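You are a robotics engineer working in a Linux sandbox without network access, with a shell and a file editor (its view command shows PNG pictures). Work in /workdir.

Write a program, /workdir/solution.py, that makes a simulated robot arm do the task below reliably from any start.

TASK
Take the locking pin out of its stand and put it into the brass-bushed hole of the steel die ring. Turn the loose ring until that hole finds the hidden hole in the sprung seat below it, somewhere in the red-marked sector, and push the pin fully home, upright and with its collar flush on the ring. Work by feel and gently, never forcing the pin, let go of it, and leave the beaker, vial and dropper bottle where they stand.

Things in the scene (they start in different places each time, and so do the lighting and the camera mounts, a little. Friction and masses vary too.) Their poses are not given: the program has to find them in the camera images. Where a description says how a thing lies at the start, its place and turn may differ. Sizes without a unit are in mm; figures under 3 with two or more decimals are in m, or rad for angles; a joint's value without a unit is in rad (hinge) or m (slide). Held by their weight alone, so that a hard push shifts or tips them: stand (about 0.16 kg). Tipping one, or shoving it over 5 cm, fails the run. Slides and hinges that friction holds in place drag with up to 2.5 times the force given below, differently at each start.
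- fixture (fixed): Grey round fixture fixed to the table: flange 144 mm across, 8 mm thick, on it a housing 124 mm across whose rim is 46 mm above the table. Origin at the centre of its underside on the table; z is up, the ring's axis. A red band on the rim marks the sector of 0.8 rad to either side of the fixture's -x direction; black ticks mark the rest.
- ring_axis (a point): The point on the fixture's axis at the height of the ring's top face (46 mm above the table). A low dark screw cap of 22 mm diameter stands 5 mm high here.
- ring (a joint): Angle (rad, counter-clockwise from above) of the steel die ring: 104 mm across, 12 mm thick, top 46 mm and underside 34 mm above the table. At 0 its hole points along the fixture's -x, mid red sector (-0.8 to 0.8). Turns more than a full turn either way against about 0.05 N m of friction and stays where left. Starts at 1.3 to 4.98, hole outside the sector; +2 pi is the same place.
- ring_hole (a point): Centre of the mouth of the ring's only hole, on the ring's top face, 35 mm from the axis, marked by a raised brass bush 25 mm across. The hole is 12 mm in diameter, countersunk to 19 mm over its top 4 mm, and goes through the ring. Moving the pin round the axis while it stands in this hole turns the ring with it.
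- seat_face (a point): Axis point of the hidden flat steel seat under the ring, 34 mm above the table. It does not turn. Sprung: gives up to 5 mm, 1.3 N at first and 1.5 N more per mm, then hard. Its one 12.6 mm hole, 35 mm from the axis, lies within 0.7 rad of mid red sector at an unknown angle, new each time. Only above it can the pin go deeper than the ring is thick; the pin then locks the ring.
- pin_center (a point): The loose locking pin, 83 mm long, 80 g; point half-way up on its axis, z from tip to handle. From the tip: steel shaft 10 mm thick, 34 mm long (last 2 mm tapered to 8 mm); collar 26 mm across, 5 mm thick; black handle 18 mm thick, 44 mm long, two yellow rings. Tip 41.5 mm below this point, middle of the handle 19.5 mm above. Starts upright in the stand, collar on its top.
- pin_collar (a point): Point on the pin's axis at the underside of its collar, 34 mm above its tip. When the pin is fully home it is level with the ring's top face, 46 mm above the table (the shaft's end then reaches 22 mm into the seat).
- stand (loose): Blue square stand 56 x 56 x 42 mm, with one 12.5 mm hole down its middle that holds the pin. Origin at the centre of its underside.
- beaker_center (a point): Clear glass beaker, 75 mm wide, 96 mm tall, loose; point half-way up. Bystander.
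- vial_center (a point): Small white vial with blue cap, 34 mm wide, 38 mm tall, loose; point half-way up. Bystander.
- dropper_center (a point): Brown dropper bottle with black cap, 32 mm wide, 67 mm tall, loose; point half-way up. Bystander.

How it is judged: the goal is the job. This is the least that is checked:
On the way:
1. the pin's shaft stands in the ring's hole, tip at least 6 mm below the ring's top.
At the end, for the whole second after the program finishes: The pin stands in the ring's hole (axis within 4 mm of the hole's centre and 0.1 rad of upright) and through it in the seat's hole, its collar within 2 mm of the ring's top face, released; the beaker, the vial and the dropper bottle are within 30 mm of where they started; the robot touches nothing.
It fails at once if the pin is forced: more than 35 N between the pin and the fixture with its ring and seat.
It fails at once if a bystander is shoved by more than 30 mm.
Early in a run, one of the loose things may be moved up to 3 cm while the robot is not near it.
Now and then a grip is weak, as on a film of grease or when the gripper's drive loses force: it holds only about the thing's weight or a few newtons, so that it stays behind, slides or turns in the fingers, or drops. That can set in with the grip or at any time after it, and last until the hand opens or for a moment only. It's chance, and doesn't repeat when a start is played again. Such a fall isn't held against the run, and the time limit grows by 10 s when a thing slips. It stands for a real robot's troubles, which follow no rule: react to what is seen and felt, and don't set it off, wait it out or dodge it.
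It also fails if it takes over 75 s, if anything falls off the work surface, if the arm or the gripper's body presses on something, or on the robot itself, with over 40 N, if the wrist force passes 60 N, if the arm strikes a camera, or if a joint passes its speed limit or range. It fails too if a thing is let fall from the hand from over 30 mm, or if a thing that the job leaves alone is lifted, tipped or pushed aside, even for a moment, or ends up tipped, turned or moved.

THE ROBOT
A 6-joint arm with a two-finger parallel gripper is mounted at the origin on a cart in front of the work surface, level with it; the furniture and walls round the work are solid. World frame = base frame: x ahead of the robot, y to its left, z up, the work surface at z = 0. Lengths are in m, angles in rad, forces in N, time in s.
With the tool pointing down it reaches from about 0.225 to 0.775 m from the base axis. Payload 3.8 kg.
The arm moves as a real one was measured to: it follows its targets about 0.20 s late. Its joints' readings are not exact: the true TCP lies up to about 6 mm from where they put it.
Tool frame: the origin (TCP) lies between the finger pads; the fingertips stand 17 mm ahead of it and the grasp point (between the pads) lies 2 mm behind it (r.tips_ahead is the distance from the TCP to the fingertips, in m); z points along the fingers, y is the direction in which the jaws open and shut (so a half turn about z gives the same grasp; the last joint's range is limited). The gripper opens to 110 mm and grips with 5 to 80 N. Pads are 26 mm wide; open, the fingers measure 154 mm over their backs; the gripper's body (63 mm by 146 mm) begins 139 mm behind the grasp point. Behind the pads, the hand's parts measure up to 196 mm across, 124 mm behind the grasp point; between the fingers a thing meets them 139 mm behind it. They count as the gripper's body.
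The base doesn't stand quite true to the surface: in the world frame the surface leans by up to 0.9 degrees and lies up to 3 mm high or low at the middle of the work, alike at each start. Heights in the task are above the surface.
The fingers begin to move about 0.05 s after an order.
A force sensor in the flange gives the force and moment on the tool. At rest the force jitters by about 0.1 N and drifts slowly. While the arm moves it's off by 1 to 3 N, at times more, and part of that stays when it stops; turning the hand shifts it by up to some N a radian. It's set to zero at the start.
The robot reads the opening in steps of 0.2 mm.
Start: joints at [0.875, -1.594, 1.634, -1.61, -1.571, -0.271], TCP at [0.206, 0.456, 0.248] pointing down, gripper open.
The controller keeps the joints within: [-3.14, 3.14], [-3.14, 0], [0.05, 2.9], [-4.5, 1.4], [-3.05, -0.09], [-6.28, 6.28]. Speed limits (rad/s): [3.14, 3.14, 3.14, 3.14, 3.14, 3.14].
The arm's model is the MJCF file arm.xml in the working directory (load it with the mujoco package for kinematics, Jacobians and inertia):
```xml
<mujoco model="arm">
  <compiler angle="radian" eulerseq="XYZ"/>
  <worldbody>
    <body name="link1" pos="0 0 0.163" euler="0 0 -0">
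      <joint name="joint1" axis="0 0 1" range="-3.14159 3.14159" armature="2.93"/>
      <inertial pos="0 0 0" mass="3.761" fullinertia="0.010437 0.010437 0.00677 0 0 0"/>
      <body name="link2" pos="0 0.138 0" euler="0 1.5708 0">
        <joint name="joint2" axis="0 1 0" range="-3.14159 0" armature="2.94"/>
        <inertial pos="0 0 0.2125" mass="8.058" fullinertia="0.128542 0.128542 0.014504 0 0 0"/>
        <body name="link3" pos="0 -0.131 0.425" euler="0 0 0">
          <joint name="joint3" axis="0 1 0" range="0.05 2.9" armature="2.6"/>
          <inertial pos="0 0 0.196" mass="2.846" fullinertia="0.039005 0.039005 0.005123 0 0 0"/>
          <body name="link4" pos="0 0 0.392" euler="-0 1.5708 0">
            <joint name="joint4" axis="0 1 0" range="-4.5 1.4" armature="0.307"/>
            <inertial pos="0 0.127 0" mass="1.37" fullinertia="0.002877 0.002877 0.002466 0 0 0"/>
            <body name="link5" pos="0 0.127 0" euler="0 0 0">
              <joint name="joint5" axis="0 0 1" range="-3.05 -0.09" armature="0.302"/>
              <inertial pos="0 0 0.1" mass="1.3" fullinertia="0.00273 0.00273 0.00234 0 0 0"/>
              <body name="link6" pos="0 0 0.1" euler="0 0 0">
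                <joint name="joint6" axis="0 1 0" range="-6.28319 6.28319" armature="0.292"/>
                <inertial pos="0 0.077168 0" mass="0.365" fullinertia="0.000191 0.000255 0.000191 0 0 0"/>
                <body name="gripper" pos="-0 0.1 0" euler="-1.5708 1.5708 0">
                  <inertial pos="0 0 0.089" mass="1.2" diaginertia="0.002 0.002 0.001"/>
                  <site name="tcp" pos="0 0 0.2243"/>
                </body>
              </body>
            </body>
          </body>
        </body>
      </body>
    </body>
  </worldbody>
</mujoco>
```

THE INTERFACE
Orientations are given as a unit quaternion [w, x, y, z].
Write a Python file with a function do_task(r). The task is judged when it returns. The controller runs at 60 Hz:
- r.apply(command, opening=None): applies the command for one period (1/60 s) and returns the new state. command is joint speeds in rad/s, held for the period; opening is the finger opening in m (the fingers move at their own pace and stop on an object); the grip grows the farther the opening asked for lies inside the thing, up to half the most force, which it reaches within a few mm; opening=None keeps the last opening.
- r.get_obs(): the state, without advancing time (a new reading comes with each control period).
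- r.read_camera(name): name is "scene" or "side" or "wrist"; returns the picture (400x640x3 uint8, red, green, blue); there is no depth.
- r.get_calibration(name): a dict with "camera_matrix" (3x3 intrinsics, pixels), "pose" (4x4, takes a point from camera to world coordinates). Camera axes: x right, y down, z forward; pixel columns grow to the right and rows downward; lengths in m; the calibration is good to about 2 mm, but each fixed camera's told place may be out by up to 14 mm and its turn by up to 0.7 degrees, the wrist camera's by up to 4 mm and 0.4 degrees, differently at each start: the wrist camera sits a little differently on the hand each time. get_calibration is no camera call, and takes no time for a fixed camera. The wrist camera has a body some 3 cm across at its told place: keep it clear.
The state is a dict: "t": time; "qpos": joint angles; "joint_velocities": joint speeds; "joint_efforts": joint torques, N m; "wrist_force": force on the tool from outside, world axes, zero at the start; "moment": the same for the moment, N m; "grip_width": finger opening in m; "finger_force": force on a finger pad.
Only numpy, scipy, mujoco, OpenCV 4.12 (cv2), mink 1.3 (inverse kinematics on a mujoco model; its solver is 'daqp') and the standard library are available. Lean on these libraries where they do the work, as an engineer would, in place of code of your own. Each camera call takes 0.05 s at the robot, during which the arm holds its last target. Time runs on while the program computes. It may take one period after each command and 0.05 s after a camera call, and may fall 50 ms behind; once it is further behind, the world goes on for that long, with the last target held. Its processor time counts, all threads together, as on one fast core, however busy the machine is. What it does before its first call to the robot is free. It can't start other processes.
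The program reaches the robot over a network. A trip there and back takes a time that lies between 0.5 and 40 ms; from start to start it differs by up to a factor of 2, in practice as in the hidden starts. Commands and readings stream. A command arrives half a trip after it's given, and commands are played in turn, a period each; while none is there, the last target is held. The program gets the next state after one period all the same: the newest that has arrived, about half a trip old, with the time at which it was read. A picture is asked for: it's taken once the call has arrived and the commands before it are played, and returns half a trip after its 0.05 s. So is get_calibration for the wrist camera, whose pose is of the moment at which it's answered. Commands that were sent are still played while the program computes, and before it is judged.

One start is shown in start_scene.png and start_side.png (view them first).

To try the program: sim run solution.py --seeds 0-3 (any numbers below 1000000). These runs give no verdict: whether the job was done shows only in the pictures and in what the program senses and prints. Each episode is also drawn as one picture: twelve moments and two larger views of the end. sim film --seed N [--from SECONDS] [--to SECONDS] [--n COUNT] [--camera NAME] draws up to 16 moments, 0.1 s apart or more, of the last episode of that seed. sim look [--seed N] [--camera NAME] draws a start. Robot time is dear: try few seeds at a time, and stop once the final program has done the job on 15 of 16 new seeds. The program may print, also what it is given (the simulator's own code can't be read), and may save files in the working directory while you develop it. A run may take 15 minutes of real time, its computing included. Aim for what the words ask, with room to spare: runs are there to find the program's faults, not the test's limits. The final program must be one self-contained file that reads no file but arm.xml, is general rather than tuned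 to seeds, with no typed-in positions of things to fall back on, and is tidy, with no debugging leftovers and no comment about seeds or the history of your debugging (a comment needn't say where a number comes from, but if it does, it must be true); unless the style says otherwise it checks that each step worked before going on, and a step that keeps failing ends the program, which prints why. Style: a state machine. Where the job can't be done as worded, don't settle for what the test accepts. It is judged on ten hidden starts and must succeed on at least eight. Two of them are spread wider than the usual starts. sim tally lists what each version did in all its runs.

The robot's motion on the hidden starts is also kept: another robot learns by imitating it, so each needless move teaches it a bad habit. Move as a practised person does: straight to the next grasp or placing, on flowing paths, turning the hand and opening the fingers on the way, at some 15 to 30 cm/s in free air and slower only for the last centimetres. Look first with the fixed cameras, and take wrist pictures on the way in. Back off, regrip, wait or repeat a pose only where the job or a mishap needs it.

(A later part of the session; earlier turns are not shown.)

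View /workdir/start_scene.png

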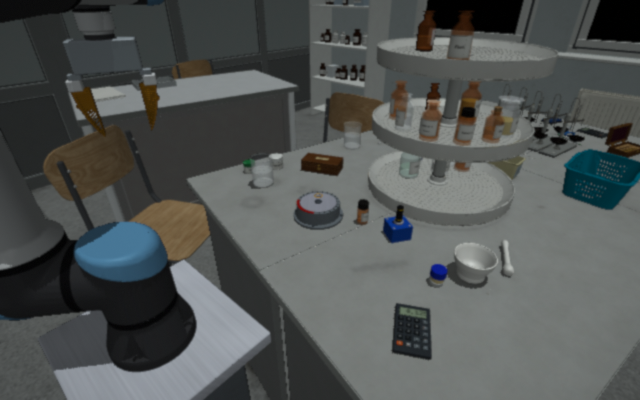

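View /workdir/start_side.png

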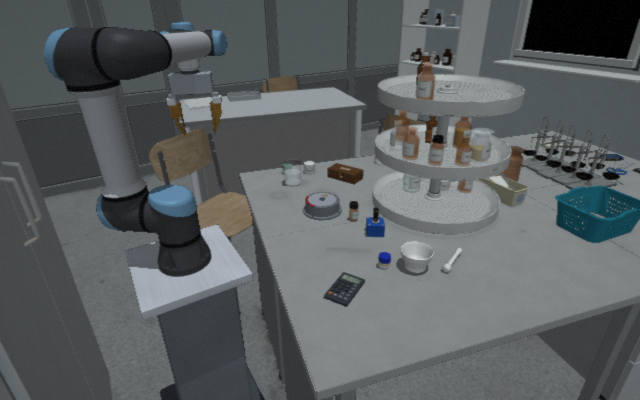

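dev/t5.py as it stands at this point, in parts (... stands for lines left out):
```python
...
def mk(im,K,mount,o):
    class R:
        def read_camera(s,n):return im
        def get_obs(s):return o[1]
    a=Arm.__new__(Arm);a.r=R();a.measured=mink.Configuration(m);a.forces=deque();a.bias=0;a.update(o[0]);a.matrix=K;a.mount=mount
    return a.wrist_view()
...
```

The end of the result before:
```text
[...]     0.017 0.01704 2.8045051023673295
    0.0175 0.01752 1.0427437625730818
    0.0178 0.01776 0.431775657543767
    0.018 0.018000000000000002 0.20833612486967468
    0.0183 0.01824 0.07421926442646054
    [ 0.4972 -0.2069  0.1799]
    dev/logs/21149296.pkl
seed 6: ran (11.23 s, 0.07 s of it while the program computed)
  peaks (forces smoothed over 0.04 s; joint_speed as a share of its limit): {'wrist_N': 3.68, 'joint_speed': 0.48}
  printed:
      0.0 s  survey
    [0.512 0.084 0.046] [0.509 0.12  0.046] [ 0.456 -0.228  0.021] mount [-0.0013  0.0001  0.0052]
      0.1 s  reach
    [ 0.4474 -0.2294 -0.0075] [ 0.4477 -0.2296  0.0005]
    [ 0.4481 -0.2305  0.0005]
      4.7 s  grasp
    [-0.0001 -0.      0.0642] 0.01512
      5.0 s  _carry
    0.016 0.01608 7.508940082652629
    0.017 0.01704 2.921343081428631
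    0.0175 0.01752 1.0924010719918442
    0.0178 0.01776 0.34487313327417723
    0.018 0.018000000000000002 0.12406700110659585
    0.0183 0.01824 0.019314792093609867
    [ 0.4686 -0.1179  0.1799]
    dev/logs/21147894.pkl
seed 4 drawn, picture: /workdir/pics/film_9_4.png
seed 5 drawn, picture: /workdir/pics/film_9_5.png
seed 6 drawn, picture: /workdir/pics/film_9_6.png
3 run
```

```bash
cd /workdir/dev; python - <<'E'
import pickle,cv2,numpy as np
rows=[]
for n in(21146646,21149296,21147894):
    D=pickle.load(open(f'logs/{n}.pkl','rb'));p=D['pics']
    rows.append(np.hstack([p[i][1][...,::-1] for i in(-4,-2,-1)]))
cv2.imwrite('m.png',np.vstack(rows))
E
```

View /workdir/dev/m.png

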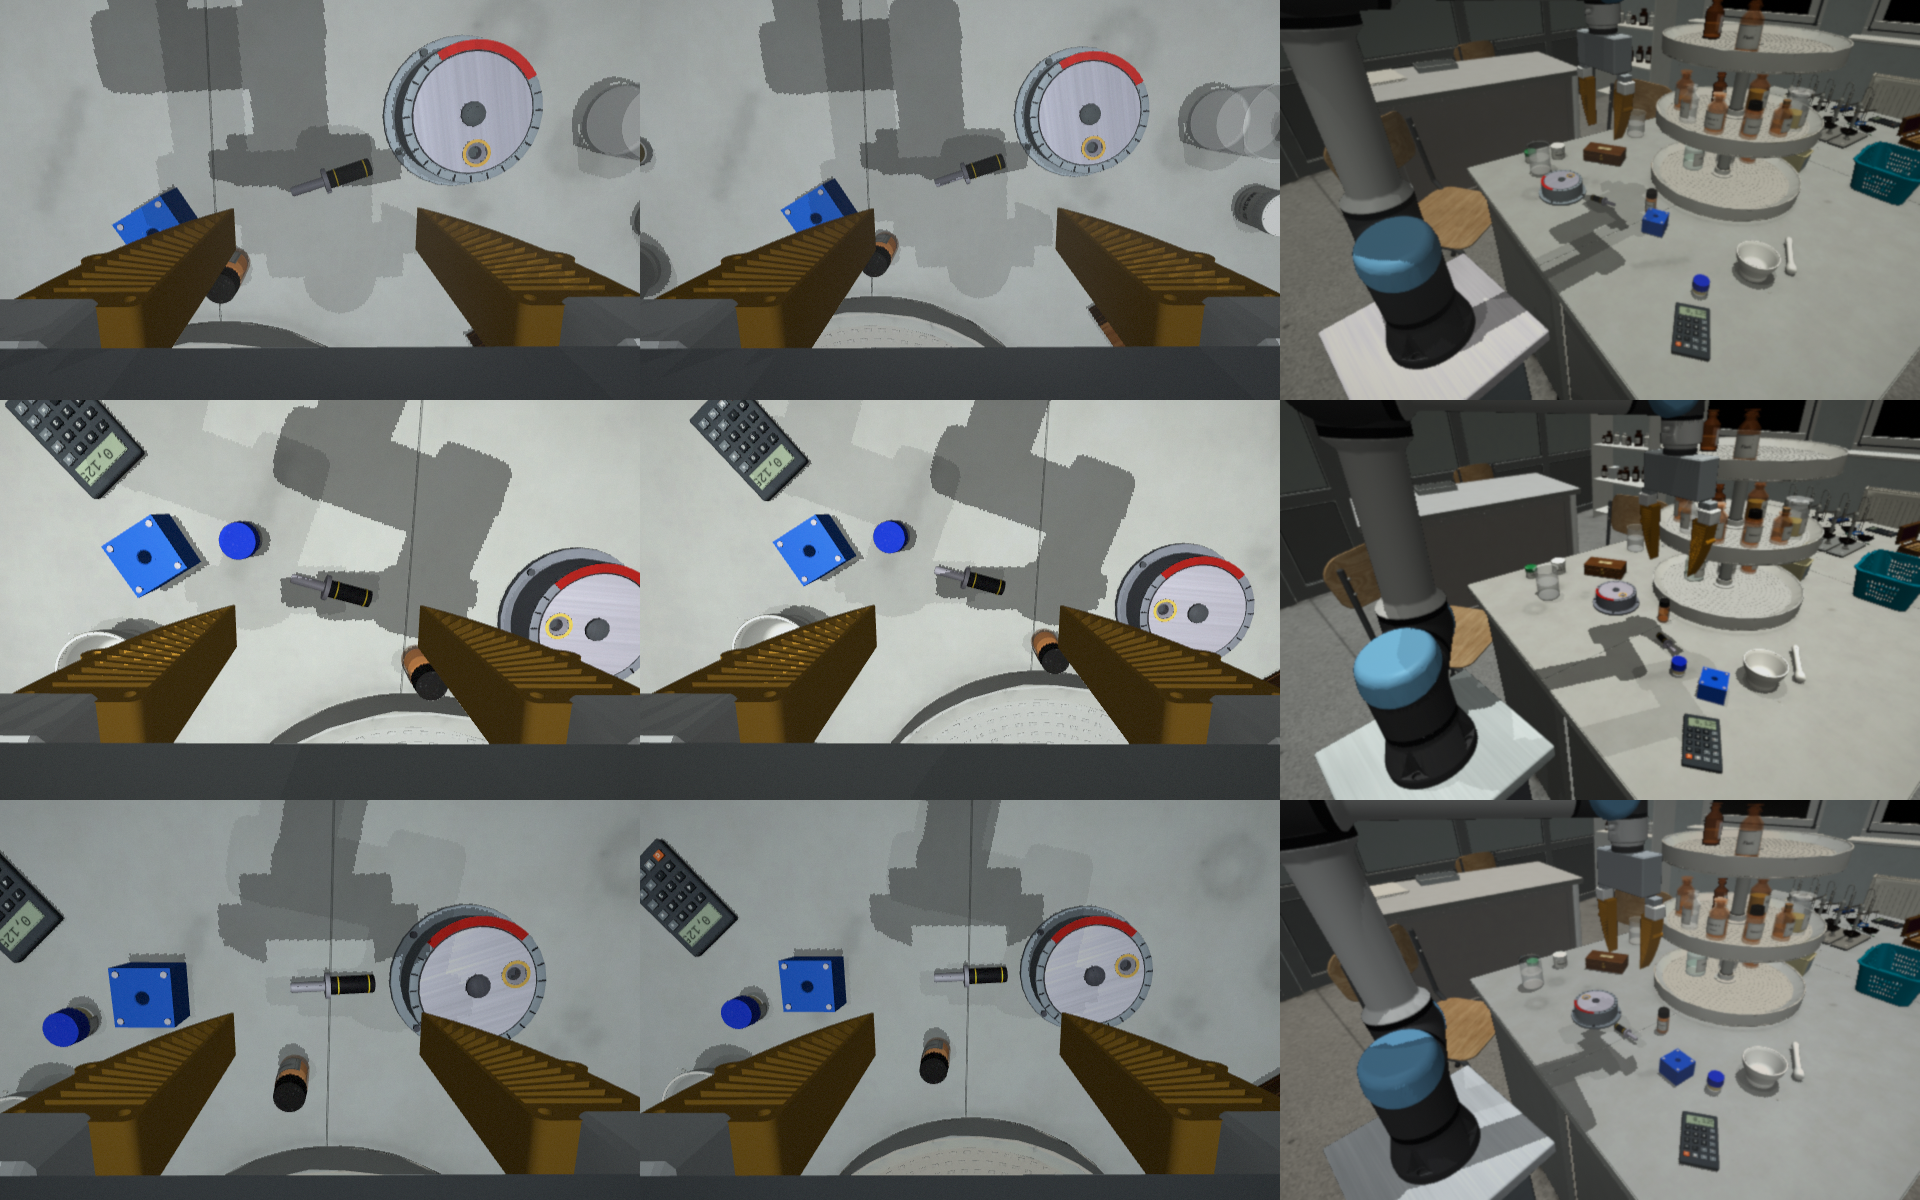

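```bash
cd /workdir/dev; cat > t6.py <<'E'
from t5 import *
rows=[]
for n,g in((21146646,(347,173)),(21149296,(350,194)),(21147894,(353,184))):
    D=pickle.load(open(f'logs/{n}.pkl','rb'));p=D['pics'][-4]
    v=mk(p[1],D['K'],D['mount'],p[2:4]);c=v.on_plane(np.array([g]),.003)[0]
    for free in(0,1):
      def pose(p):
        s=p[4] if free else -0.09
        ax=heading(p[3])*np.cos(s)+np.sin(s)*UP;return p[:3]-.061*ax,ax
      f,sh=fit_outline(v,np.log(v.blue),lambda p:handle_points(*pose(p)),[*c,1.3]+[0]*free,(8,4,2),.3);print(f,sh,D['st']['stand'])
    tip,ax=pose(f);s=np.arange(-.01,.095,.0002);w=np.arange(-.02,.02,.0002)
    P=tip+s[None,:,None]*ax+w[:,None,None]*heading(f[3]+np.pi/2)
    rows.append(v.at(p[1][...,::-1].copy(),P))
    s=np.arange(.036,.086,.001);y=v.at(v.yellowness(),(tip+s[:,None]*ax+.009*UP)[None]);print({int(round(a*1e3)):round(float(b),2) for a,b in zip(s,y[0]) if b>.15})
cv2.imwrite('m.png',np.hstack(rows))
for n in(20828659,20841824,20826106):
    D=pickle.load(open(f'logs/{n}.pkl','rb'))
    for i in(3,-1):
        p=D['pics'][i];v=mk(p[1],D['K'],D['mount'],p[2:4])
        g=D['st']['pin'] if i==3 else transform(v.tool,D['st']['tip_in_hand'])-.078*UP
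        ax=lambda p:np.r_[p[3:],1]/np.linalg.norm(np.r_[p[3:],1])
        f,sh=fit_outline(v,np.log(v.blue),lambda p:handle_points(p[:3],ax(p)),[*g,0,0],(6,3,2),.3);print(i,g,f,sh,D['st']['axis'][2]-.034)
        s=np.arange(.036,.086,.001);y=v.at(v.yellowness(),(g+s[:,None]*UP-.0093*heading(-.2))[None]);print({int(round(a*1e3)):round(float(b),2) for a,b in zip(s,y[0]) if b>.3})
E
python t6.py
```

View /workdir/dev/m.png

```text
[ 0.5207  0.0714 -0.0041  1.6825] 0.97 [ 0.5348 -0.1232 -0.008 ]
[ 0.5209  0.0714 -0.0051  1.6687 -0.1711] 0.81 [ 0.5348 -0.1232 -0.008 ]
{46: 0.19, 47: 0.57, 48: 0.37, 78: 0.56, 79: 0.42}
[ 0.5381 -0.1338 -0.0255  1.0919] 1.0 [ 0.455  -0.313  -0.0089]
[ 0.5372 -0.134  -0.0213  1.1085  0.0065] 1.0 [ 0.455  -0.313  -0.0089]
{45: 0.55, 46: 0.65, 47: 0.23, 77: 0.68, 78: 0.61}
[ 0.4831 -0.0378 -0.0127  1.407 ] 1.0 [ 0.4474 -0.2294 -0.0075]
[ 0.4825 -0.038  -0.0097  1.417  -0.0338] 1.0 [ 0.4474 -0.2294 -0.0075]
{46: 0.54, 47: 0.64, 76: 0.21, 77: 0.56, 78: 0.57, 79: 0.22}
3 [ 0.569  -0.1754 -0.    ] [ 0.5707 -0.1755 -0.0022 -0.0158 -0.0005] 0.98 0.008264380933471406
{49: 0.33, 50: 0.41, 51: 0.36, 80: 0.37, 81: 0.49, 82: 0.45, 83: 0.38, 84: 0.31}
-1 [0.3632 0.1387 0.0076] [ 0.365   0.1377  0.0083 -0.0195  0.0058] 1.0 0.008264380933471406
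{50: 0.32, 51: 0.45, 52: 0.54, 53: 0.5, 54: 0.44, 55: 0.4, 56: 0.34, 81: 0.31, 82: 0.46, 83: 0.61, 84: 0.63, 85: 0.59}
3 [ 0.5444 -0.198  -0.0021] [ 0.5473 -0.1977 -0.0041 -0.029  -0.0057] 0.99 0.005800540536032295
{47: 0.32, 48: 0.53, 49: 0.74, 50: 0.73, 51: 0.71, 52: 0.7, 53: 0.62, 54: 0.45, 55: 0.3, 79: 0.33, 80: 0.53, 81: 0.68, 82: 0.65, 83: 0.61, 84: 0.57, 85: 0.53}
-1 [0.4875 0.0334 0.0034] [ 0.4899  0.0335  0.005  -0.0289  0.0016] 1.0 0.005800540536032295
{49: 0.38, 50: 0.47, 51: 0.56, 52: 0.65, 53: 0.74, 54: 0.72, 55: 0.68, 56: 0.63, 57: 0.59, 58: 0.42, 80: 0.39, 81: 0.59, 82: 0.64, 83: 0.65, 84: 0.66, 85: 0.65}
3 [ 0.3769 -0.1912  0.0023] [ 0.3793 -0.1912  0.0001 -0.0238 -0.0017] 1.0 0.00592075512030564
{48: 0.36, 49: 0.48, 50: 0.6, 51: 0.55, 52: 0.49, 53: 0.43, 54: 0.34, 79: 0.44, 80: 0.5, 81: 0.56, 82: 0.61, 83: 0.53, 84: 0.45, 85: 0.35}
-1 [0.4952 0.0982 0.0067] [ 0.4975  0.0969  0.0059 -0.0225  0.0063] 1.0 0.00592075512030564
{50: 0.4, 51: 0.52, 52: 0.62, 53: 0.6, 54: 0.57, 55: 0.55, 56: 0.49, 57: 0.35, 81: 0.3, 82: 0.42, 83: 0.53, 84: 0.64, 85: 0.6}
```

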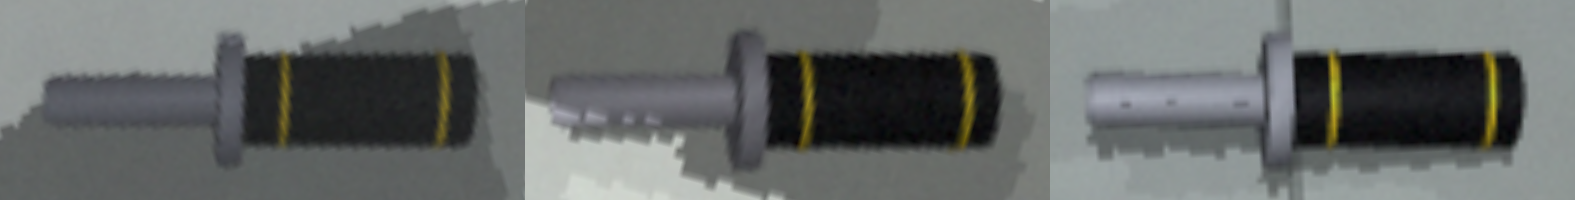

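```bash
cd /workdir; cp solution.py dev/v1.py; python - <<'E'
s=open('solution.py').read()
def between(a,b): return s[s.index(a):s.index(b)]
head='''"""Put the locking pin into the die ring, turn the ring until the pin finds the seat's hole, and push it home.

The usual order of the states is
    survey, reach, descend, grasp, lift, carry, insert, search, push_home, let_go, inspect.
Every mishap leads to `inspect`, which finds the pin again. A standing pin is gripped anew. A fallen one is
laid on the ring, gripped there with the hand leaning, and stood up by half a turn of the wrist.
"""
from collections import Counter, deque, namedtuple

import cv2
import mink
import mujoco
import numpy as np
from scipy.optimize import least_squares
from scipy.spatial.transform import Rotation

cv2.setNumThreads(1)

DT = 1 / 60
UP = np.array([0.0, 0.0, 1.0])
STILL = np.zeros(3)

# The things (m, rad, N). Places on the pin are measured from its tip.
RING_TOP, RING_THICKNESS, HOLE_RADIUS, HOUSING_RADIUS = 0.046, 0.012, 0.035, 0.062
GAP_RADIUS, BAND_RADIUS, BUSH_RADIUS, SECTOR = 0.0525, 0.058, 0.0112, 0.8
SEAT_PRELOAD, SEAT_STIFFNESS = 1.3, 1500.0
STAND_HALF, STAND_HEIGHT = 0.028, 0.042
SHAFT, HANDLE_FOOT, HANDLE_MIDDLE, PIN_LENGTH, HANDLE_RADIUS = 0.034, 0.039, 0.061, 0.083, 0.009
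YELLOW_RINGS = np.array([0.047, 0.078])
LYING_SLOPE, LYING_HEIGHT = -0.087, 0.011  # of the handle, when the pin rests on its collar and its handle's end
PAD_HALF = 0.013

# The way the job is done.
HAND_YAW = -0.2  # camera on the robot's side, the hand's narrow side to the back of the bench
GRIP_HEIGHT = 0.064  # TCP above the pin's tip
TRAVEL_HEIGHT, SEARCH_HEIGHT = 0.18, 0.26
CRUISE, TURN_SPEED, SCAN_SPEED, TOUCH_SPEED = 0.28, 0.045, 0.012, 0.009
WIDE, LOOSE, OPEN, EMPTY, SHUT = 0.11, 0.065, 0.045, 0.008, 0.004  # finger openings
TOUCH, PRESS, TOO_HARD = 3.0, 5.0, 15.0
FIRM_GRIP = 25.0
MOST_VISITS = 7

Pin = namedtuple("Pin", "tip axis")  # the axis points from tip to handle


class Failure(Exception):
    """The job cannot go on."""


class Dropped(Exception):
    """The pin has left the fingers."""


'''
util=between('def heading(','# ---------------------------------------------------------------- vision')
util=util.replace('''def hand_down(''','''def unit(vector):
    return vector / np.maximum(np.linalg.norm(vector, axis=-1, keepdims=True), 1e-9)


def dead_band(value, width):
    return value * max(0.0, 1 - width / max(np.linalg.norm(value), 1e-9))


def turned(rotation_vector):
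    return Rotation.from_rotvec(rotation_vector).as_matrix()


def swing_between(start, end):
    """Rotation vector of the shortest turn from one direction to another."""
    normal = np.cross(start, end)
    return unit(normal) * np.arctan2(np.linalg.norm(normal), start @ end)


def hand_down(''').replace('''    return points @ pose[:3, :3].T + pose[:3, 3]
''','''    return points @ pose[:3, :3].T + pose[:3, 3]


def moved(pose, pin):
    return Pin(transform(pose, pin.tip), pose[:3, :3] @ pin.axis)


def along(pin, distance):
    return pin.tip + distance * pin.axis
''')
vis=between('# ---------------------------------------------------------------- vision','def fit_upright_pin')
vis=vis.replace('''def handle_points(tip, axis):
    return cylinder(tip, axis, HANDLE_FOOT, PIN_LENGTH, HANDLE_RADIUS)


''','').replace('''def cylinder(origin, axis, start, end, radius):
    """Points on both end circles of a cylinder."""
    across = np.array([axis[2], 0, -axis[0]]) if abs(axis[1]) < 0.8 else np.array([axis[1], -axis[0], 0])
    across = across / np.linalg.norm(across)
    circle = radius * heading(np.arange(24) * np.pi / 12)[:, :2] @ [across, np.cross(axis, across)]
    return np.vstack([origin + start * axis + circle, origin + end * axis + circle])
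''','''def cylinder(pin, start, end, radius):
    """Points on both end circles of a cylinder round the pin's axis."""
    circle = radius * heading(np.arange(24) * np.pi / 12) @ turned(swing_between(UP, pin.axis)).T
    return np.vstack([along(pin, start) + circle, along(pin, end) + circle])
''').replace("along = (np.arange(100)","spots = (np.arange(100)").replace("searchsorted(ends, along)","searchsorted(ends, spots)").replace("ends[side] - along","ends[side] - spots")
vis=vis.replace('''def fit_stand(view, guess):
    """Centre of the stand's underside, or None."""
    step = 0.002
    centre = spot_stand(view, grid([*guess[:2], 0.03], 0.08, step), True, step)
    if centre is None:
        return None
''','''def fit_stand(view, centre):
    """Centre of the stand's underside, starting from its rough centre, or None."""
''').replace('''        self.clear = np.ones(image.shape[:2], np.float32)
''','''        self.clear = np.ones(image.shape[:2], np.float32)
        self.tool = tool
''').replace('''    """A picture with its calibration, and a mask of the pixels that the hand does not hide."""

    def __init__(self, image, matrix, pose):''','''    """A picture with its calibration, the tool's pose if it is a wrist picture, and a mask of what is clear of the hand."""

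    def __init__(self, image, matrix, pose, tool=None):''').replace("tips = np.array([stand_corners","tops = np.array([stand_corners").replace("(tips - centre)","(tops - centre)")
vis2='''def fit_handle(view, pin_of, guess, reaches=(5, 2)):
    """Fit the black handle of the pin that pin_of(parameters) gives. Returns the pin and the share that matched."""
    fit, share = fit_outline(view, np.log(view.blue),
                             lambda p: cylinder(pin_of(p), HANDLE_FOOT, PIN_LENGTH, HANDLE_RADIUS), guess, reaches, 0.3)
    return pin_of(fit), share


def fit_upright_pin(view, tip):
    """The upright pin whose tip is near the given point and at its height, or None."""
    pin, share = fit_handle(view, lambda p: Pin(np.r_[p, tip[2]], UP), tip[:2], (6, 2))
    return pin if share > 0.5 else None


def handle_contrast(view, pins):
    """For many candidate pins at once: how much darker each handle is than its surroundings."""
    foot, top = view.project(along(pins, HANDLE_FOOT)), view.project(along(pins, PIN_LENGTH))
    sight = along(pins, HANDLE_MIDDLE) - view.pose[:3, 3]
    radius = view.matrix[0, 0] * HANDLE_RADIUS / (sight @ view.pose[:3, 2:3])
    bulge = radius * abs((unit(sight) * pins.axis).sum(1, keepdims=True))
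    lengthwise = unit(top - foot)
    across = lengthwise @ np.array([[0, 1], [-1, 0]])
    edges = [(foot + k * (top - foot) + side * radius * across, side * across)
             for k in (0.1, 0.5, 0.9) for side in (-1, 1)]
    edges += [(end + way * 0.87 * bulge * lengthwise + side * radius * across, way * lengthwise)
              for end, way in ((foot, -1), (top, 1)) for side in (-0.5, 0.5)]
    pixels, normals = (np.stack(part, 1) for part in zip(*edges))
    light = np.log(view.blue)
    steps = sample(light, pixels + 3 * normals) - sample(light, pixels - 3 * normals)
    return (np.clip(steps, -0.3, 0.7) * sample(view.clear, pixels)).mean(1)


def ring_yellowness(view, pins):
    """For many candidate pins at once: the yellowness where the fainter of the handle's rings should appear."""
    sight = view.pose[:3, 3] - along(pins, HANDLE_MIDDLE)
    across = unit(np.cross(pins.axis, sight))
    facing = np.cross(across, pins.axis)
    points = np.stack([along(pins, place) + HANDLE_RADIUS * (np.cos(turn) * facing + np.sin(turn) * across)
                       for place in YELLOW_RINGS for turn in (-0.3, 0, 0.3)], 1)
    return view.at(view.yellowness(), points).reshape(-1, 2, 3).mean(2).min(1)


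def find_standing_pin(view, tips):
    """The pin, standing upright or leaning with its tip near one of the given points, or None."""
    leans = grid(UP, 0.35, 0.05).reshape(-1, 3)
    leans = leans[np.linalg.norm(leans - UP, axis=1) < 0.36]
    pins = Pin(np.repeat(tips, len(leans), 0), unit(np.tile(leans, (len(tips), 1))))
    contrast = handle_contrast(view, pins)
    best = None, 0.7
    for height in np.unique(tips[:, 2]):
        index = np.where(pins.tip[:, 2] == height, contrast, -1).argmax()
        if contrast[index] < 0.35:
            continue
        guess = np.r_[pins.tip[index], pins.axis[index, :2]]
        pin, share = fit_handle(view, lambda p: Pin(p[:3], unit(np.r_[p[3:], 1])), guess, (5, 3, 2))
        if share > best[1] and np.linalg.norm(tips - pin.tip, axis=1).min() < 0.012:
            best = pin, share
    return best[0]


def lying_pin(middle, angle):
    """Pin(s) lying with the middle of the handle at the given point(s) and the handle's end towards the angle(s)."""
    axis = unit(heading(angle) + LYING_SLOPE * UP)
    return Pin(middle - HANDLE_MIDDLE * axis, axis)


def find_lying_pin(view, floor_at):
    """The pin lying on a surface of height floor_at(point), or None. Its yellow rings give it away."""
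    brightness = np.maximum(view.red, view.blue)
    dark = cv2.erode(brightness, np.ones((7, 7))) < 0.45 * np.percentile(brightness[::8, ::8], 75)
    yellow = (view.yellowness() > 0.25) & (view.green > 0.75 * view.red) & dark
    density = cv2.blur(cv2.blur(yellow * view.clear, (41, 41)), (21, 21))
    violet = (view.red + view.blue) / (2 * view.green)
    for _ in range(3):
        _, amount, _, pixel = cv2.minMaxLoc(density)
        if amount < 0.002:
            break
        cv2.circle(density, pixel, 45, 0, -1)
        height = floor_at(view.on_plane([pixel], RING_TOP)[0]) + LYING_HEIGHT
        middles = grid(view.on_plane([pixel], height)[0], 0.03, 0.003).reshape(-1, 3)
        angles = np.tile(np.arange(18) * np.pi / 18, len(middles))
        middles = np.repeat(middles, 18, 0)
        index = handle_contrast(view, lying_pin(middles, angles)).argmax()
        found = []
        for angle in (angles[index], angles[index] + np.pi):
            pin, share = fit_handle(view, lambda p: lying_pin(np.r_[p[:2], height], p[2]), [*middles[index, :2], angle])
            slid = np.arange(-0.001, 0.0011, 0.0005)[:, None]
            rings = ring_yellowness(view, Pin(along(pin, slid), np.tile(pin.axis, (len(slid), 1)))).max()
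            shaft = along(pin, np.arange(0.004, 0.03, 0.002)[:, None])
            beside = 0.009 * unit(np.cross(UP, pin.axis))
            steel = view.at(violet, np.stack([shaft - beside, shaft, shaft + beside])).mean(1) @ [-0.5, 1, -0.5]
            if share > 0.6 and rings > 0.15:
                found.append((rings + 5 * steel, pin))
        if found:
            return max(found, key=lambda entry: entry[0])[1]
    return None


def fit_held_pin(view, pin):
    """How far the pin has slid out of the fingers and turned in them, and where it is now; None if it isn't seen."""
    slides, tilts = (a.reshape(-1, 1) for a in np.meshgrid(np.arange(-0.012, 0.036, 0.0007), np.arange(-50, 51) / 100))
    held_at = (view.tool[:3, 3] - pin.tip) @ pin.axis
    axes = np.cos(tilts) * pin.axis + np.sin(tilts) * np.cross(view.tool[:3, 1], pin.axis)
    pins = Pin(along(pin, held_at) - (held_at + slides) * axes, axes)
    score = ring_yellowness(view, pins)
    if score.max() < 0.25:
        return None
    best = score > 0.9 * score.max()
    return slides[best].mean(), tilts[best].mean(), Pin(pins.tip[best].mean(0), unit(axes[best].mean(0)))


'''
mount=between('def fit_mount','# ---------------------------------------------------------------- motion')
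mount=mount.replace("[-PAD_HALF, side * width / 2, tips_ahead]","[-PAD_HALF, side * (width / 2 + 0.0005), tips_ahead]")
motion='''# ---------------------------------------------------------------- motion

class Stroke:
    """A smooth shift, swing (world axes) and twist (about the fingers) of the hand. Overlapping strokes add up."""

    def __init__(self, shift, swing, twist, duration):
        self.shift, self.swing, self.twist = shift, swing, twist
        time = np.arange(0.5 * DT, duration, DT)
        ramp = min(0.7, duration / 2)
        speed = np.sin(np.pi / 2 * np.minimum(np.minimum(time, duration - time) / ramp, 1)) ** 2
        self.shares = deque(speed / speed.sum())

    def applied(self, share, position, rotation):
        return position + share * self.shift, turned(share * self.swing) @ rotation @ turned(share * self.twist * UP)


class Arm:
    """Cartesian control of the tool, its force readings and its cameras."""

    def __init__(self, r):
        model = mujoco.MjModel.from_xml_path("arm.xml")
        self.r = r
        self.commanded, self.measured = mink.Configuration(model), mink.Configuration(model)
        self.task = mink.FrameTask("tcp", "site", position_cost=1.0, orientation_cost=0.3)
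        self.limits = [mink.ConfigurationLimit(model),
                       mink.VelocityLimit(model, {model.joint(i).name: 2.4 for i in range(model.njnt)})]
        self.strokes, self.opening = [], None
        self.forces, self.bias = deque(maxlen=15), np.zeros(3)
        self.update(r.get_obs())
        self.commanded.update(np.array(self.obs["qpos"]))
        self.target, self.rotation = self.position.copy(), self.pose[:3, :3].copy()
        calibration = r.get_calibration("wrist")
        self.matrix = calibration["camera_matrix"]
        self.mount = np.linalg.inv(self.pose) @ calibration["pose"]

    def tool_pose(self, joints):
        self.measured.update(np.array(joints))
        return self.measured.get_transform_frame_to_world("tcp", "site").as_matrix()

    def update(self, obs):
        self.obs, self.time, self.width = obs, obs["t"], obs["grip_width"]
        self.pose = self.tool_pose(obs["qpos"])
        self.position = self.pose[:3, 3]
        self.forces.append(np.array(obs["wrist_force"]))
        self.force = np.mean(list(self.forces)[-3:], axis=0) - self.bias

    def tare(self):
        self.bias = np.mean(self.forces, axis=0)
        self.force = np.zeros(3)

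    def goal(self):
        """Position and orientation at which the strokes under way will end."""
        pose = self.target, self.rotation
        for stroke in self.strokes:
            pose = stroke.applied(sum(stroke.shares), *pose)
        return pose

    def remaining(self):
        return np.linalg.norm(self.goal()[0] - self.position)

    def arrived(self, tolerance=0.002):
        return not self.strokes and self.remaining() < tolerance

    def shift(self, shift, duration=0.3, swing=STILL, twist=0.0):
        """Add a stroke that takes the given time, or longer if its size needs it."""
        distance, angle = np.linalg.norm(shift), max(2 * np.linalg.norm(swing), abs(twist))
        duration = max(duration, distance / CRUISE + min(0.7, 4 * distance), angle / 1.8 + min(0.7, 2 * angle))
        self.strokes.append(Stroke(shift, swing, twist, duration))

    def head_for(self, position, duration=0.5, rotation=None):
        """Add a stroke, so that the path ends at the given pose. The last joint turns the way its range allows."""
        end, end_rotation = self.goal()
        swing, twist = STILL, 0.0
        if rotation is not None:
            swing = swing_between(end_rotation[:, 2], rotation[:, 2])
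            twist = bearing((turned(swing) @ end_rotation).T @ rotation[:, 0])
            if abs(self.commanded.q[5] + twist) > 5.2 and self.commanded.q[5] * twist > 0:
                twist -= 2 * np.pi * np.sign(twist)
        self.shift(position - end, duration, swing, twist)

    def halt(self):
        """Stop where the hand is now, which is behind its target."""
        self.strokes = []
        self.shift(self.position - self.target, 0.05)

    def step(self, velocity=STILL):
        """Play one period of the strokes, plus the given velocity."""
        self.target = self.target + velocity * DT
        for stroke in self.strokes:
            self.target, self.rotation = stroke.applied(stroke.shares.popleft(), self.target, self.rotation)
        self.strokes = [stroke for stroke in self.strokes if stroke.shares]
        self.task.set_target(mink.SE3.from_rotation_and_translation(mink.SO3.from_matrix(self.rotation), self.target))
        speeds = mink.solve_ik(self.commanded, [self.task], DT, "daqp", damping=1e-6, limits=self.limits)
        self.commanded.integrate_inplace(speeds, DT)
        self.update(self.r.apply(speeds, self.opening))

    def fixed_view(self, name):
        calibration = self.r.get_calibration(name)
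        return View(self.r.read_camera(name), calibration["camera_matrix"], calibration["pose"])

    def calibrate_wrist_camera(self):
        self.mount = fit_mount(self.r.read_camera("wrist"), self.matrix, self.mount, self.width, self.r.tips_ahead)

    def wrist_view(self):
        """A wrist picture, posed for the moment at which it was taken, with the hand masked."""
        before = self.r.get_obs()
        image = self.r.read_camera("wrist")
        self.update(self.r.get_obs())
        share = np.clip(1 - 0.054 / max(self.time - before["t"], DT), 0, 1)
        tool = self.tool_pose((1 - share) * np.array(before["qpos"]) + share * np.array(self.obs["qpos"]))
        view = View(image, self.matrix, tool @ self.mount, tool)
        view.clear[335:] = 0  # the gripper's body
        inner = min(before["grip_width"], self.width) / 2 - 0.001
        outer = max(before["grip_width"], self.width) / 2
        profile = (inner, 0.018), (outer + 0.004, 0.018), (outer + 0.026, -0.03), (outer + 0.05, -0.125), (inner, -0.125)
        for side in (-1, 1):
            view.hide(transform(tool, np.array([[x, side * y, z] for x in (-0.0145, 0.0145) for y, z in profile])))
        return view


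'''
job='''# ---------------------------------------------------------------- the job

class Job:
    """The state machine. Each state does its step, checks it and returns the next state."""

    def __init__(self, r):
        self.arm = Arm(r)
        self.stand = None  # centre of the stand's underside
        self.axis = None  # the ring's axis, on its top face
        self.hole = None  # the mouth of the ring's hole
        self.sector = None  # bearing of the middle of the red sector
        self.pin = None  # the pin in the world, as last seen
        self.held = None  # the pin in the tool frame, while it is held
        self.way = 1  # the sense in which the ring is being turned

    def run(self):
        state, visits = self.survey, Counter()
        while state is not None:
            name = state.__name__
            visits[name] += 1
            if visits[name] > MOST_VISITS:
                raise Failure(f"'{name}' was tried {MOST_VISITS} times and the pin is still not home")
            print(f"{self.arm.time:5.1f} s  {name}")
            try:
                state = state()
            except Dropped:
                print("         the pin slipped out of the fingers")
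                self.held, self.arm.strokes = None, []
                state = self.let_go
        print(f"{self.arm.time:5.1f} s  done: the pin is home")

    # -- helpers

    def step(self, velocity=STILL):
        self.arm.step(velocity)
        if self.held is not None and self.arm.width < EMPTY:
            raise Dropped

    def move_until(self, done):
        deadline = self.arm.time + 8
        while not done():
            if self.arm.time > deadline:
                raise Failure("the arm did not get where it was sent")
            self.step()

    def pause(self, duration):
        for _ in range(round(duration / DT)):
            self.step()

    def tip(self):
        return transform(self.arm.pose, self.held.tip)

    def depth(self):
        """How far the held pin's tip is below the ring's top face."""
        return self.axis[2] - self.tip()[2]

    def floor_at(self, point):
        """Height of the surface on which a pin lies at the given point."""
        to_axis, to_stand = (np.linalg.norm(flat(point - thing)) for thing in (self.axis, self.stand))
        if to_axis < HOUSING_RADIUS:
            return self.axis[2]
        return self.axis[2] - RING_TOP if self.sector is not None and to_axis < to_stand else self.stand[2]

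    def in_ring(self, pin):
        return pin.axis[2] > 0.8 and np.linalg.norm(flat(pin.tip - self.axis)) < HOUSING_RADIUS

    def bring_tip_to(self, point, rotation=None):
        """Head for the pose in which the held pin is upright with its tip at the point."""
        rotation = self.arm.goal()[1] if rotation is None else rotation
        rotation = turned(swing_between(rotation @ self.held.axis, UP)) @ rotation
        self.arm.head_for(point - rotation @ self.held.tip, rotation=rotation)

    def feel_down(self, expected, beyond, speed=TOUCH_SPEED, fastest=0.16, free=True):
        """Lower the hand, giving way sideways, until it touches something; tell whether it did.

        The hand slows to the given speed above the TCP height at which a touch is expected, and gives up the given
        distance beyond it. If it starts out free of everything, the force reading is zeroed on the way.
        """
        arm, now = self.arm, 0.0
        for _ in range(round(8 / DT)):
            above = arm.position[2] - expected
            if free and above > 0.005:
                arm.bias += 0.1 * arm.force
            if arm.force[2] > (2 * TOUCH if free and above > 0.005 else TOUCH):
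                arm.halt()
                return True
            if above < -beyond:
                break
            wanted = np.clip(4 * (arm.target[2] - expected - 0.001), speed, fastest)
            now = min(wanted, now + 0.6 * DT)
            self.step(-now * UP + (above < 0.005 or not free) * 0.0012 * dead_band(flat(arm.force), 1.5))
        return False

    def close_fingers(self, pin):
        """Grip the pin, which the jaws centre; tell whether the grip is firm and as wide as the handle."""
        arm = self.arm
        arm.opening = SHUT
        deadline = arm.time + 0.8
        self.move_until(lambda: arm.obs["finger_force"] > FIRM_GRIP or arm.time > deadline)
        self.pause(0.08)
        if arm.obs["finger_force"] < FIRM_GRIP or not EMPTY < arm.width < 2 * HANDLE_RADIUS + 0.002:
            print("         the grip is not firm")
            return False
        tip, axis = moved(np.linalg.inv(arm.pose), pin)
        self.held = Pin(tip * [1, 0, 1], unit(axis * [1, 0, 1]))
        return True

    def look_at_ring(self, view):
        """Update the ring's axis, hole and sector from a wrist picture; tell whether the hole was seen."""
        axis = fit_ring(view, self.axis)
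        if axis is None:
            return False
        hole, sector = fit_hole(view, axis), fit_sector(view, axis)
        self.hole = self.hole + axis - self.axis if hole is None else hole
        self.sector = self.sector if sector is None else sector
        self.axis = axis
        return hole is not None

    def look_at_held_pin(self, view):
        """Note any slip of the pin in the fingers, and mask the pin in the picture."""
        fit = fit_held_pin(view, moved(view.tool, self.held))
        if fit is not None and (abs(fit[0]) > 0.005 or abs(fit[1]) > 0.05):
            print(f"         the pin has slid {1000 * fit[0]:.0f} mm and turned {fit[1]:.2f} rad in the fingers")
            self.held = moved(np.linalg.inv(view.tool), fit[2])
        view.hide(cylinder(moved(view.tool, self.held), SHAFT - 0.01, PIN_LENGTH, 0.0145))

    def look_for_pin(self):
        """The loose pin, from a wrist picture: in the ring, in the stand or lying; or None."""
        view = self.arm.wrist_view()
        axis = fit_ring(view, self.axis)
        if axis is not None:
            self.hole, self.axis = self.hole + axis - self.axis, axis
        circle = self.axis + HOLE_RADIUS * heading(np.arange(60) * np.pi / 30)
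        tips = np.vstack([circle - RING_THICKNESS * UP, circle - SHAFT * UP, self.stand + (STAND_HEIGHT - SHAFT) * UP])
        return find_standing_pin(view, tips) or find_lying_pin(view, self.floor_at)

    # -- the usual states

    def survey(self):
        """Find the fixture and the stand roughly, with the fixed cameras."""
        fixture = None
        for name in ("scene", "side"):
            view = self.arm.fixed_view(name)
            fixture = fixture or spot_fixture(view)
            if self.stand is None:
                self.stand = spot_stand(view, *work_grid(STAND_HEIGHT / 2, 0.004), 0.004)
            if fixture is not None and self.stand is not None:
                self.axis, self.hole = fixture
                self.arm.calibrate_wrist_camera()
                return self.reach
        raise Failure("the fixed cameras do not show both the fixture and the stand")

    def reach(self):
        """Go over the stand, and find it and the pin with the wrist camera on the way in."""
        arm = self.arm
        arm.head_for(flat(self.stand) + TRAVEL_HEIGHT * UP, rotation=hand_down(HAND_YAW))
        for distance in (0.045, 0.01, 0.002):
            self.move_until(lambda: arm.remaining() < distance)
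            view = arm.wrist_view()
            centre = spot_stand(view, grid(flat(self.stand) + 0.03 * UP, 0.09, 0.003), True, 0.003)
            if centre is None:
                continue
            stand = fit_stand(view, centre)
            self.stand = flat(centre) if stand is None else stand
            self.pin = None if stand is None else fit_upright_pin(view, stand + (STAND_HEIGHT - SHAFT) * UP)
            if self.pin is not None:
                return self.descend
            arm.head_for(flat(self.stand) + TRAVEL_HEIGHT * UP)
        raise Failure("the wrist camera does not show the pin in its stand")

    def descend(self):
        """Bring the fingers down round the standing pin's handle, with a last look on the way."""
        arm = self.arm
        leaning = self.pin.axis[2] < 1
        arm.opening = LOOSE + 0.015 if leaning else OPEN
        arm.head_for(flat(self.pin.tip) + arm.goal()[0][2] * UP, 0.6)
        arm.head_for(self.pin.tip + GRIP_HEIGHT * UP, 1.2)
        if not leaning:
            self.move_until(lambda: arm.position[2] < self.pin.tip[2] + PIN_LENGTH + 0.05)
            pin = fit_upright_pin(arm.wrist_view(), self.pin.tip)
            if pin is None:
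                arm.halt()
                return self.let_go
            self.pin = pin
            arm.head_for(pin.tip + GRIP_HEIGHT * UP, 0.35)
        self.move_until(arm.arrived)
        return self.grasp

    def grasp(self):
        """Grip the standing pin. The jaws close slowly on a leaning one, to stand it up."""
        arm = self.arm
        while self.pin.axis[2] < 1 and arm.opening > 2 * HANDLE_RADIUS:
            arm.opening -= 0.06 * DT
            self.step()
        arm.tare()
        if not self.close_fingers(Pin(self.pin.tip, UP)):
            arm.opening = OPEN
            self.pause(0.3)
            return self.grasp if self.pin.axis[2] == 1 and arm.width > 0.03 else self.let_go
        return self.press if self.in_ring(self.pin) else self.lift

    def lift(self):
        """Draw the pin straight up, until it must be out of the stand."""
        arm = self.arm
        start = arm.target[2]
        arm.shift((TRAVEL_HEIGHT - start) * UP, 0.9)
        self.move_until(lambda: arm.target[2] > start + SHAFT + 0.018)
        return self.carry

    def carry(self):
        """Carry the pin over the ring's hole, finding the hole and the red sector on the way in."""
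        arm = self.arm
        height = (TRAVEL_HEIGHT - GRIP_HEIGHT) * UP
        self.bring_tip_to(flat(self.hole) + height)
        for distance in (0.09, 0.022, 0.01, 0.002, 0.002):
            self.move_until(lambda: arm.remaining() < distance and (distance > 0.005 or arm.arrived()))
            view = arm.wrist_view()
            self.look_at_held_pin(view)
            seen = self.look_at_ring(view) and self.sector is not None
            if seen or distance > 0.05:
                self.bring_tip_to(flat(self.hole) + height)
            else:
                self.bring_tip_to(flat(self.axis) + 1.4 * HOLE_RADIUS * heading(HAND_YAW) + height)
            if seen and distance < 0.05 and arm.remaining() < 0.03:
                return self.insert
        raise Failure("the wrist camera does not show the ring's hole and the red sector")

    def insert(self):
        """Lower the pin into the ring's hole; the countersink may guide it."""
        arm = self.arm
        mouth = self.hole[2] - (arm.goal()[1] @ self.held.tip)[2]
        arm.tare()
        for attempt in range(6):
            if not self.feel_down(mouth, 0.006, free=attempt == 0):
                return self.press
            self.pause(0.2)
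        print("         the pin does not enter the hole")
        arm.shift(0.04 * UP)
        self.pause(0.3)
        return self.carry

    def press(self):
        """Go on down to the sprung seat and load it lightly."""
        arm = self.arm
        seat = arm.position[2] + self.depth() - RING_THICKNESS
        if not self.feel_down(seat, 0.008, speed=0.014, fastest=0.02, free=False):
            return self.push_home
        arm.shift(-max(0.0, PRESS - arm.force[2]) / SEAT_STIFFNESS * UP, 0.1)
        self.pause(0.2)
        felt = RING_THICKNESS + (np.clip(arm.force[2], TOUCH, 8) - SEAT_PRELOAD) / SEAT_STIFFNESS
        self.held = Pin(along(self.held, self.depth() - felt), self.held.axis)
        return self.search

    def search(self):
        """Turn the ring with the pin: briskly to the red sector, then slowly through it until the seat springs up."""
        arm = self.arm
        offset = flat(arm.target + arm.rotation @ self.held.tip - self.axis)
        angle, radius = wrap(bearing(offset) - self.sector), np.linalg.norm(offset)
        if abs(angle) > SECTOR:
            self.way = -np.sign(angle)
        speed, level, rise, passes = 0.0, arm.force[2], 0.0, 0
        while True:
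            self.hole = self.axis + HOLE_RADIUS * unit(flat(self.tip() - self.axis))
            outward = unit(self.hole - self.axis)
            to_sector = -self.way * angle - SECTOR
            blocked = -self.way * arm.force @ np.cross(UP, outward) > 10
            if arm.force[2] < max(level - 2.5, 1.0) or blocked:
                return self.push_home if abs(angle) < SECTOR + 0.15 else self.let_go
            if np.linalg.norm(arm.force) > TOO_HARD:
                arm.halt()
                return self.let_go
            if self.way * angle > SECTOR + 0.15:
                self.way, speed, passes = -self.way, 0.0, passes + 1
                if passes == 2:
                    print("         the seat's hole was not felt")
                    return self.let_go
            level += 2 * DT * (arm.force[2] - level)
            speed = min(speed + 0.1 * DT, np.clip(SCAN_SPEED + 2.5 * to_sector * HOLE_RADIUS, SCAN_SPEED, TURN_SPEED))
            before = radius * heading(self.sector + angle) + rise * UP
            angle += self.way * speed * DT / radius
            radius += 0.001 * dead_band(arm.force @ outward, 1.5) * DT
            rise = np.clip(rise + 0.0004 * (arm.force[2] - PRESS) * DT, -0.0015, 0.0015)
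            self.step((radius * heading(self.sector + angle) + rise * UP - before) / DT)

    def push_home(self):
        """Push the pin into the seat until its collar is felt on the ring."""
        arm = self.arm
        flush = arm.position[2] + self.depth() - SHAFT
        for _ in range(3):
            touched = self.feel_down(flush, 0.004, speed=0.005, fastest=0.02, free=False)
            self.pause(0.15)
            if not touched or self.depth() > SHAFT - 0.003:
                break
        return self.let_go

    def let_go(self):
        """Open the fingers and rise clear of the pin."""
        arm = self.arm
        self.held, arm.opening = None, LOOSE
        deadline = arm.time + 0.6
        self.move_until(lambda: arm.width > 0.03 or arm.time > deadline)
        arm.shift(max(0.0, TRAVEL_HEIGHT - 0.015 - arm.goal()[0][2]) * UP, 0.7)
        self.move_until(lambda: arm.arrived(0.005))
        return self.inspect

    def inspect(self):
        """See where the pin is, from here or else from higher up, and go on from there."""
        arm = self.arm
        pin = self.look_for_pin()
        for place in (arm.target, self.axis, self.stand, (self.axis + self.stand) / 2):
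            if pin is not None:
                break
            arm.opening = WIDE
            arm.head_for(flat(place) + SEARCH_HEIGHT * UP, rotation=hand_down(HAND_YAW))
            self.move_until(lambda: arm.arrived(0.005))
            pin = self.look_for_pin()
        if pin is None:
            raise Failure("the pin is nowhere to be seen")
        self.pin = pin
        if self.in_ring(pin) and self.axis[2] - pin.tip[2] > SHAFT - 0.008 and pin.axis[2] > np.cos(0.1):
            return None
        return self.approach

    # -- the states that follow a mishap

    def approach(self):
        """Go over the pin, with the jaws across it if it lies and along its lean if it leans, and look again."""
        arm, pin = self.arm, self.pin
        lying, leaning = pin.axis[2] < 0.8, pin.axis[2] < np.cos(0.07) and self.in_ring(pin)
        if lying:
            yaw = bearing(-pin.axis)
        elif leaning:
            yaw = HAND_YAW + wrap(2 * (bearing(pin.axis) + np.pi / 2 - HAND_YAW)) / 2
        else:
            yaw = HAND_YAW
        place = flat(along(pin, HANDLE_MIDDLE) if lying else pin.tip) + (TRAVEL_HEIGHT - 0.015) * UP
        if lying or arm.rotation[:, 0] @ heading(yaw) < 0.99 or np.linalg.norm(place - arm.target) > 0.03:
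            arm.head_for(place, rotation=hand_down(yaw))
            self.move_until(arm.arrived)
            self.pin = self.look_for_pin()
            if self.pin is None:
                return self.inspect
            if self.pin.axis @ pin.axis < np.cos(0.2) or np.linalg.norm(self.pin.tip - pin.tip) > 0.025:
                return self.approach
            pin = self.pin
        if lying:
            return self.pick_up
        if leaning:
            self.pin = Pin(self.axis + HOLE_RADIUS * unit(flat(pin.tip - self.axis)) - RING_THICKNESS * UP, pin.axis)
        else:
            height = self.axis[2] - RING_THICKNESS if self.in_ring(pin) else self.stand[2] + STAND_HEIGHT - SHAFT
            self.pin = Pin(flat(along(pin, HANDLE_MIDDLE)) + height * UP, UP)
        return self.descend

    def touch_and_grip(self, floor, reach):
        """Feel for the floor with fingertips that reach so far below the TCP, back off a little and grip the lying pin."""
        arm = self.arm
        arm.tare()
        if not self.feel_down(floor + reach, 0.008):
            return False
        floor = arm.position[2] - reach
        arm.shift(0.002 * UP)
        self.pause(0.4)
        middle = flat(along(self.pin, HANDLE_MIDDLE)) + (floor + LYING_HEIGHT) * UP
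        return self.close_fingers(lying_pin(middle, bearing(self.pin.axis)))

    def pick_up(self):
        """Grip the lying pin's handle from above."""
        arm = self.arm
        middle = along(self.pin, HANDLE_MIDDLE)
        arm.opening = 0.036
        arm.head_for(flat(middle) + arm.target[2] * UP, rotation=hand_down(bearing(-self.pin.axis)))
        return self.lay_on_ring if self.touch_and_grip(self.floor_at(middle), arm.r.tips_ahead) else self.let_go

    def lay_on_ring(self):
        """Lay the pin on the ring, beside the cap, with its handle to the robot's left, where there is room to lean."""
        arm = self.arm
        left = bearing(self.axis) + 1.85
        start = arm.target[2]
        arm.shift((TRAVEL_HEIGHT - 0.02 - start) * UP)
        self.move_until(lambda: arm.target[2] > start + 0.06)

        def place():
            aside = 0.028 * heading(left + np.pi / 2)
            on_hole = abs((self.hole - self.axis - aside) @ unit(aside)) < 0.012
            return flat(self.axis + (-aside if on_hole else aside) + 0.014 * heading(left))

        arm.head_for(place() + (TRAVEL_HEIGHT - 0.02) * UP, rotation=hand_down(left + np.pi))
        self.move_until(lambda: arm.arrived(0.005))
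        view = arm.wrist_view()
        view.hide(cylinder(moved(view.tool, self.held), 0, PIN_LENGTH, 0.0145))
        self.look_at_ring(view)
        arm.head_for(place() + arm.target[2] * UP)
        arm.tare()
        if not self.feel_down(self.axis[2] + arm.r.tips_ahead + 0.002, 0.01):
            raise Failure("the ring was not felt under the pin")
        self.pause(0.15)
        self.pin, self.held = moved(arm.pose, self.held), None
        arm.opening = 0.026
        self.pause(0.3)
        return self.stand_up

    def stand_up(self):
        """Grip the pin again with the hand leaning over its handle's end; half a turn of the wrist then stands it up."""
        arm = self.arm
        rotation = turned(np.pi / 4 * unit(np.cross(UP, self.pin.axis))) @ arm.rotation
        reach = (arm.r.tips_ahead + PAD_HALF) * np.sqrt(0.5)
        floor = along(self.pin, HANDLE_MIDDLE)[2] - LYING_HEIGHT
        arm.shift(0.008 * UP)
        arm.head_for(flat(along(self.pin, 0.07)) + (floor + reach + 0.008) * UP, rotation=rotation)
        self.move_until(lambda: arm.arrived(0.001))
        self.pause(0.3)
        if not self.touch_and_grip(floor, reach):
            return self.let_go
        arm.shift(0.1 * UP)
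        self.pause(0.4)
        arm.shift(STILL, twist=-np.pi * np.sign(arm.commanded.q[5]))
        self.move_until(lambda: arm.rotation[2] @ self.held.axis > 0.9)
        return self.carry


def do_task(r):
    try:
        Job(r).run()
    except Failure as failure:
        print(f"stopped: {failure}")
'''
open('solution.py','w').write(head+util+vis+vis2+mount+motion+job)
E
cd dev; sed -i 's/def get_obs(s):return o\[1\]/n=0\n        def get_obs(s):s.n+=1;return o[min(s.n-1,1)]/' t5.py; cat > t7.py <<'E'
from t5 import *
def job(D,p):
    j=Job.__new__(Job);j.sector=None;vars(j).update(D['st']);v=mk(p[1],D['K'],D['mount'],p[2:4])
    class A: wrist_view=lambda s:v
    j.arm=A();return j,v
if __name__=='__main__':
  for n in(21146646,21149296,21147894):
    D=pickle.load(open(f'logs/{n}.pkl','rb'))
    for i in(-4,-3,-2):
        j,v=job(D,D['pics'][i]);t=time.time();print(n,i,j.look_for_pin(),time.time()-t)
  for n in(20828659,20841824,20826106):
    D=pickle.load(open(f'logs/{n}.pkl','rb'))
    for i in(2,3,-1):
        j,v=job(D,D['pics'][i]);t=time.time();print(n,i,j.look_for_pin(),j.axis,time.time()-t)
    for i in(4,5,6):
        j,v=job(D,D['pics'][i]);t=time.time();print(fit_held_pin(v,moved(v.tool,Pin(j.tip_in_hand,-UP)))[:2],time.time()-t)
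E
python t7.py
```

```text
21146646 -4 Pin(tip=array([0.5265, 0.0108, 0.0083]), axis=array([-0.1125,  0.9899, -0.0867])) 0.3171706199645996
21146646 -3 Pin(tip=array([0.5273, 0.0109, 0.0083]), axis=array([-0.1167,  0.9894, -0.0867])) 0.1914997100830078
21146646 -2 Pin(tip=array([0.5274, 0.0108, 0.0083]), axis=array([-0.1164,  0.9894, -0.0867])) 0.18227028846740723
21149296 -4 Pin(tip=array([ 0.5035, -0.19  ,  0.0074]), axis=array([ 0.4599,  0.8837, -0.0867])) 0.1654350757598877
21149296 -3 None 0.2001945972442627
21149296 -2 Pin(tip=array([ 0.503 , -0.1898,  0.0074]), axis=array([ 0.4649,  0.8811, -0.0867])) 0.13776874542236328
21147894 -4 Pin(tip=array([ 0.4699, -0.0994,  0.0088]), axis=array([ 0.1646,  0.9825, -0.0867])) 0.15844964981079102
21147894 -3 Pin(tip=array([ 0.4698, -0.0994,  0.0088]), axis=array([ 0.1588,  0.9835, -0.0867])) 0.17210698127746582
21147894 -2 Pin(tip=array([ 0.4703, -0.0978,  0.0088]), axis=array([ 0.1566,  0.9839, -0.0867])) 0.16435813903808594
20828659 2 Pin(tip=array([ 0.5703, -0.1752, -0.0004]), axis=array([-0.0215,  0.01  ,  0.9997])) [0.3958 0.1487 0.0423] 0.05816912651062012
20828659 3 Pin(tip=array([ 0.5707, -0.1755, -0.0022]), axis=array([-0.0157, -0.0005,  0.9999])) [0.3958 0.1487 0.0423] 0.07036018371582031
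20828659 -1 Pin(tip=array([0.365 , 0.1377, 0.0083]), axis=array([-0.0195,  0.0058,  0.9998])) [0.3957 0.1498 0.0412] 0.10737252235412598
(np.float64(-0.00300000000000001), np.float64(-0.004285714285714286)) 0.008950233459472656
(np.float64(-0.00290000000000001), np.float64(0.0)) 0.007316112518310547
(np.float64(-0.0030555555555555657), np.float64(0.0)) 0.008327007293701172
20841824 2 Pin(tip=array([ 0.5498, -0.2012, -0.0098]), axis=array([-0.0254,  0.015 ,  0.9996])) [0.5205 0.0301 0.0424] 0.15918755531311035
20841824 3 Pin(tip=array([ 0.5473, -0.1977, -0.0041]), axis=array([-0.029 , -0.0057,  0.9996])) [0.5216 0.032  0.0385] 0.07321882247924805
20841824 -1 Pin(tip=array([0.4899, 0.0335, 0.0049]), axis=array([-0.0289,  0.0017,  0.9996])) [0.522  0.0313 0.0374] 0.10891008377075195
(np.float64(-0.004930000000000008), np.float64(-0.001999999999999999)) 0.007671356201171875
(np.float64(-0.004650000000000008), np.float64(-0.005)) 0.00640106201171875
(np.float64(-0.004766666666666675), np.float64(-0.003333333333333333)) 0.006366729736328125
20826106 2 Pin(tip=array([ 0.3793, -0.1917, -0.0012]), axis=array([-0.0199,  0.0111,  0.9997])) [0.5295 0.0966 0.0399] 0.06732487678527832
20826106 3 Pin(tip=array([ 0.3793, -0.1912,  0.0001]), axis=array([-0.0238, -0.0017,  0.9997])) [0.5295 0.0966 0.0399] 0.05752372741699219
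20826106 -1 Pin(tip=array([0.4975, 0.0969, 0.0059]), axis=array([-0.0225,  0.0062,  0.9997])) [0.5305 0.097  0.0389] 0.0914926528930664
(np.float64(-0.00311000000000001), np.float64(-0.003)) 0.008149862289428711
(np.float64(-0.00311000000000001), np.float64(-0.003)) 0.007071495056152344
(np.float64(-0.00311000000000001), np.float64(-0.003)) 0.006937503814697266
```

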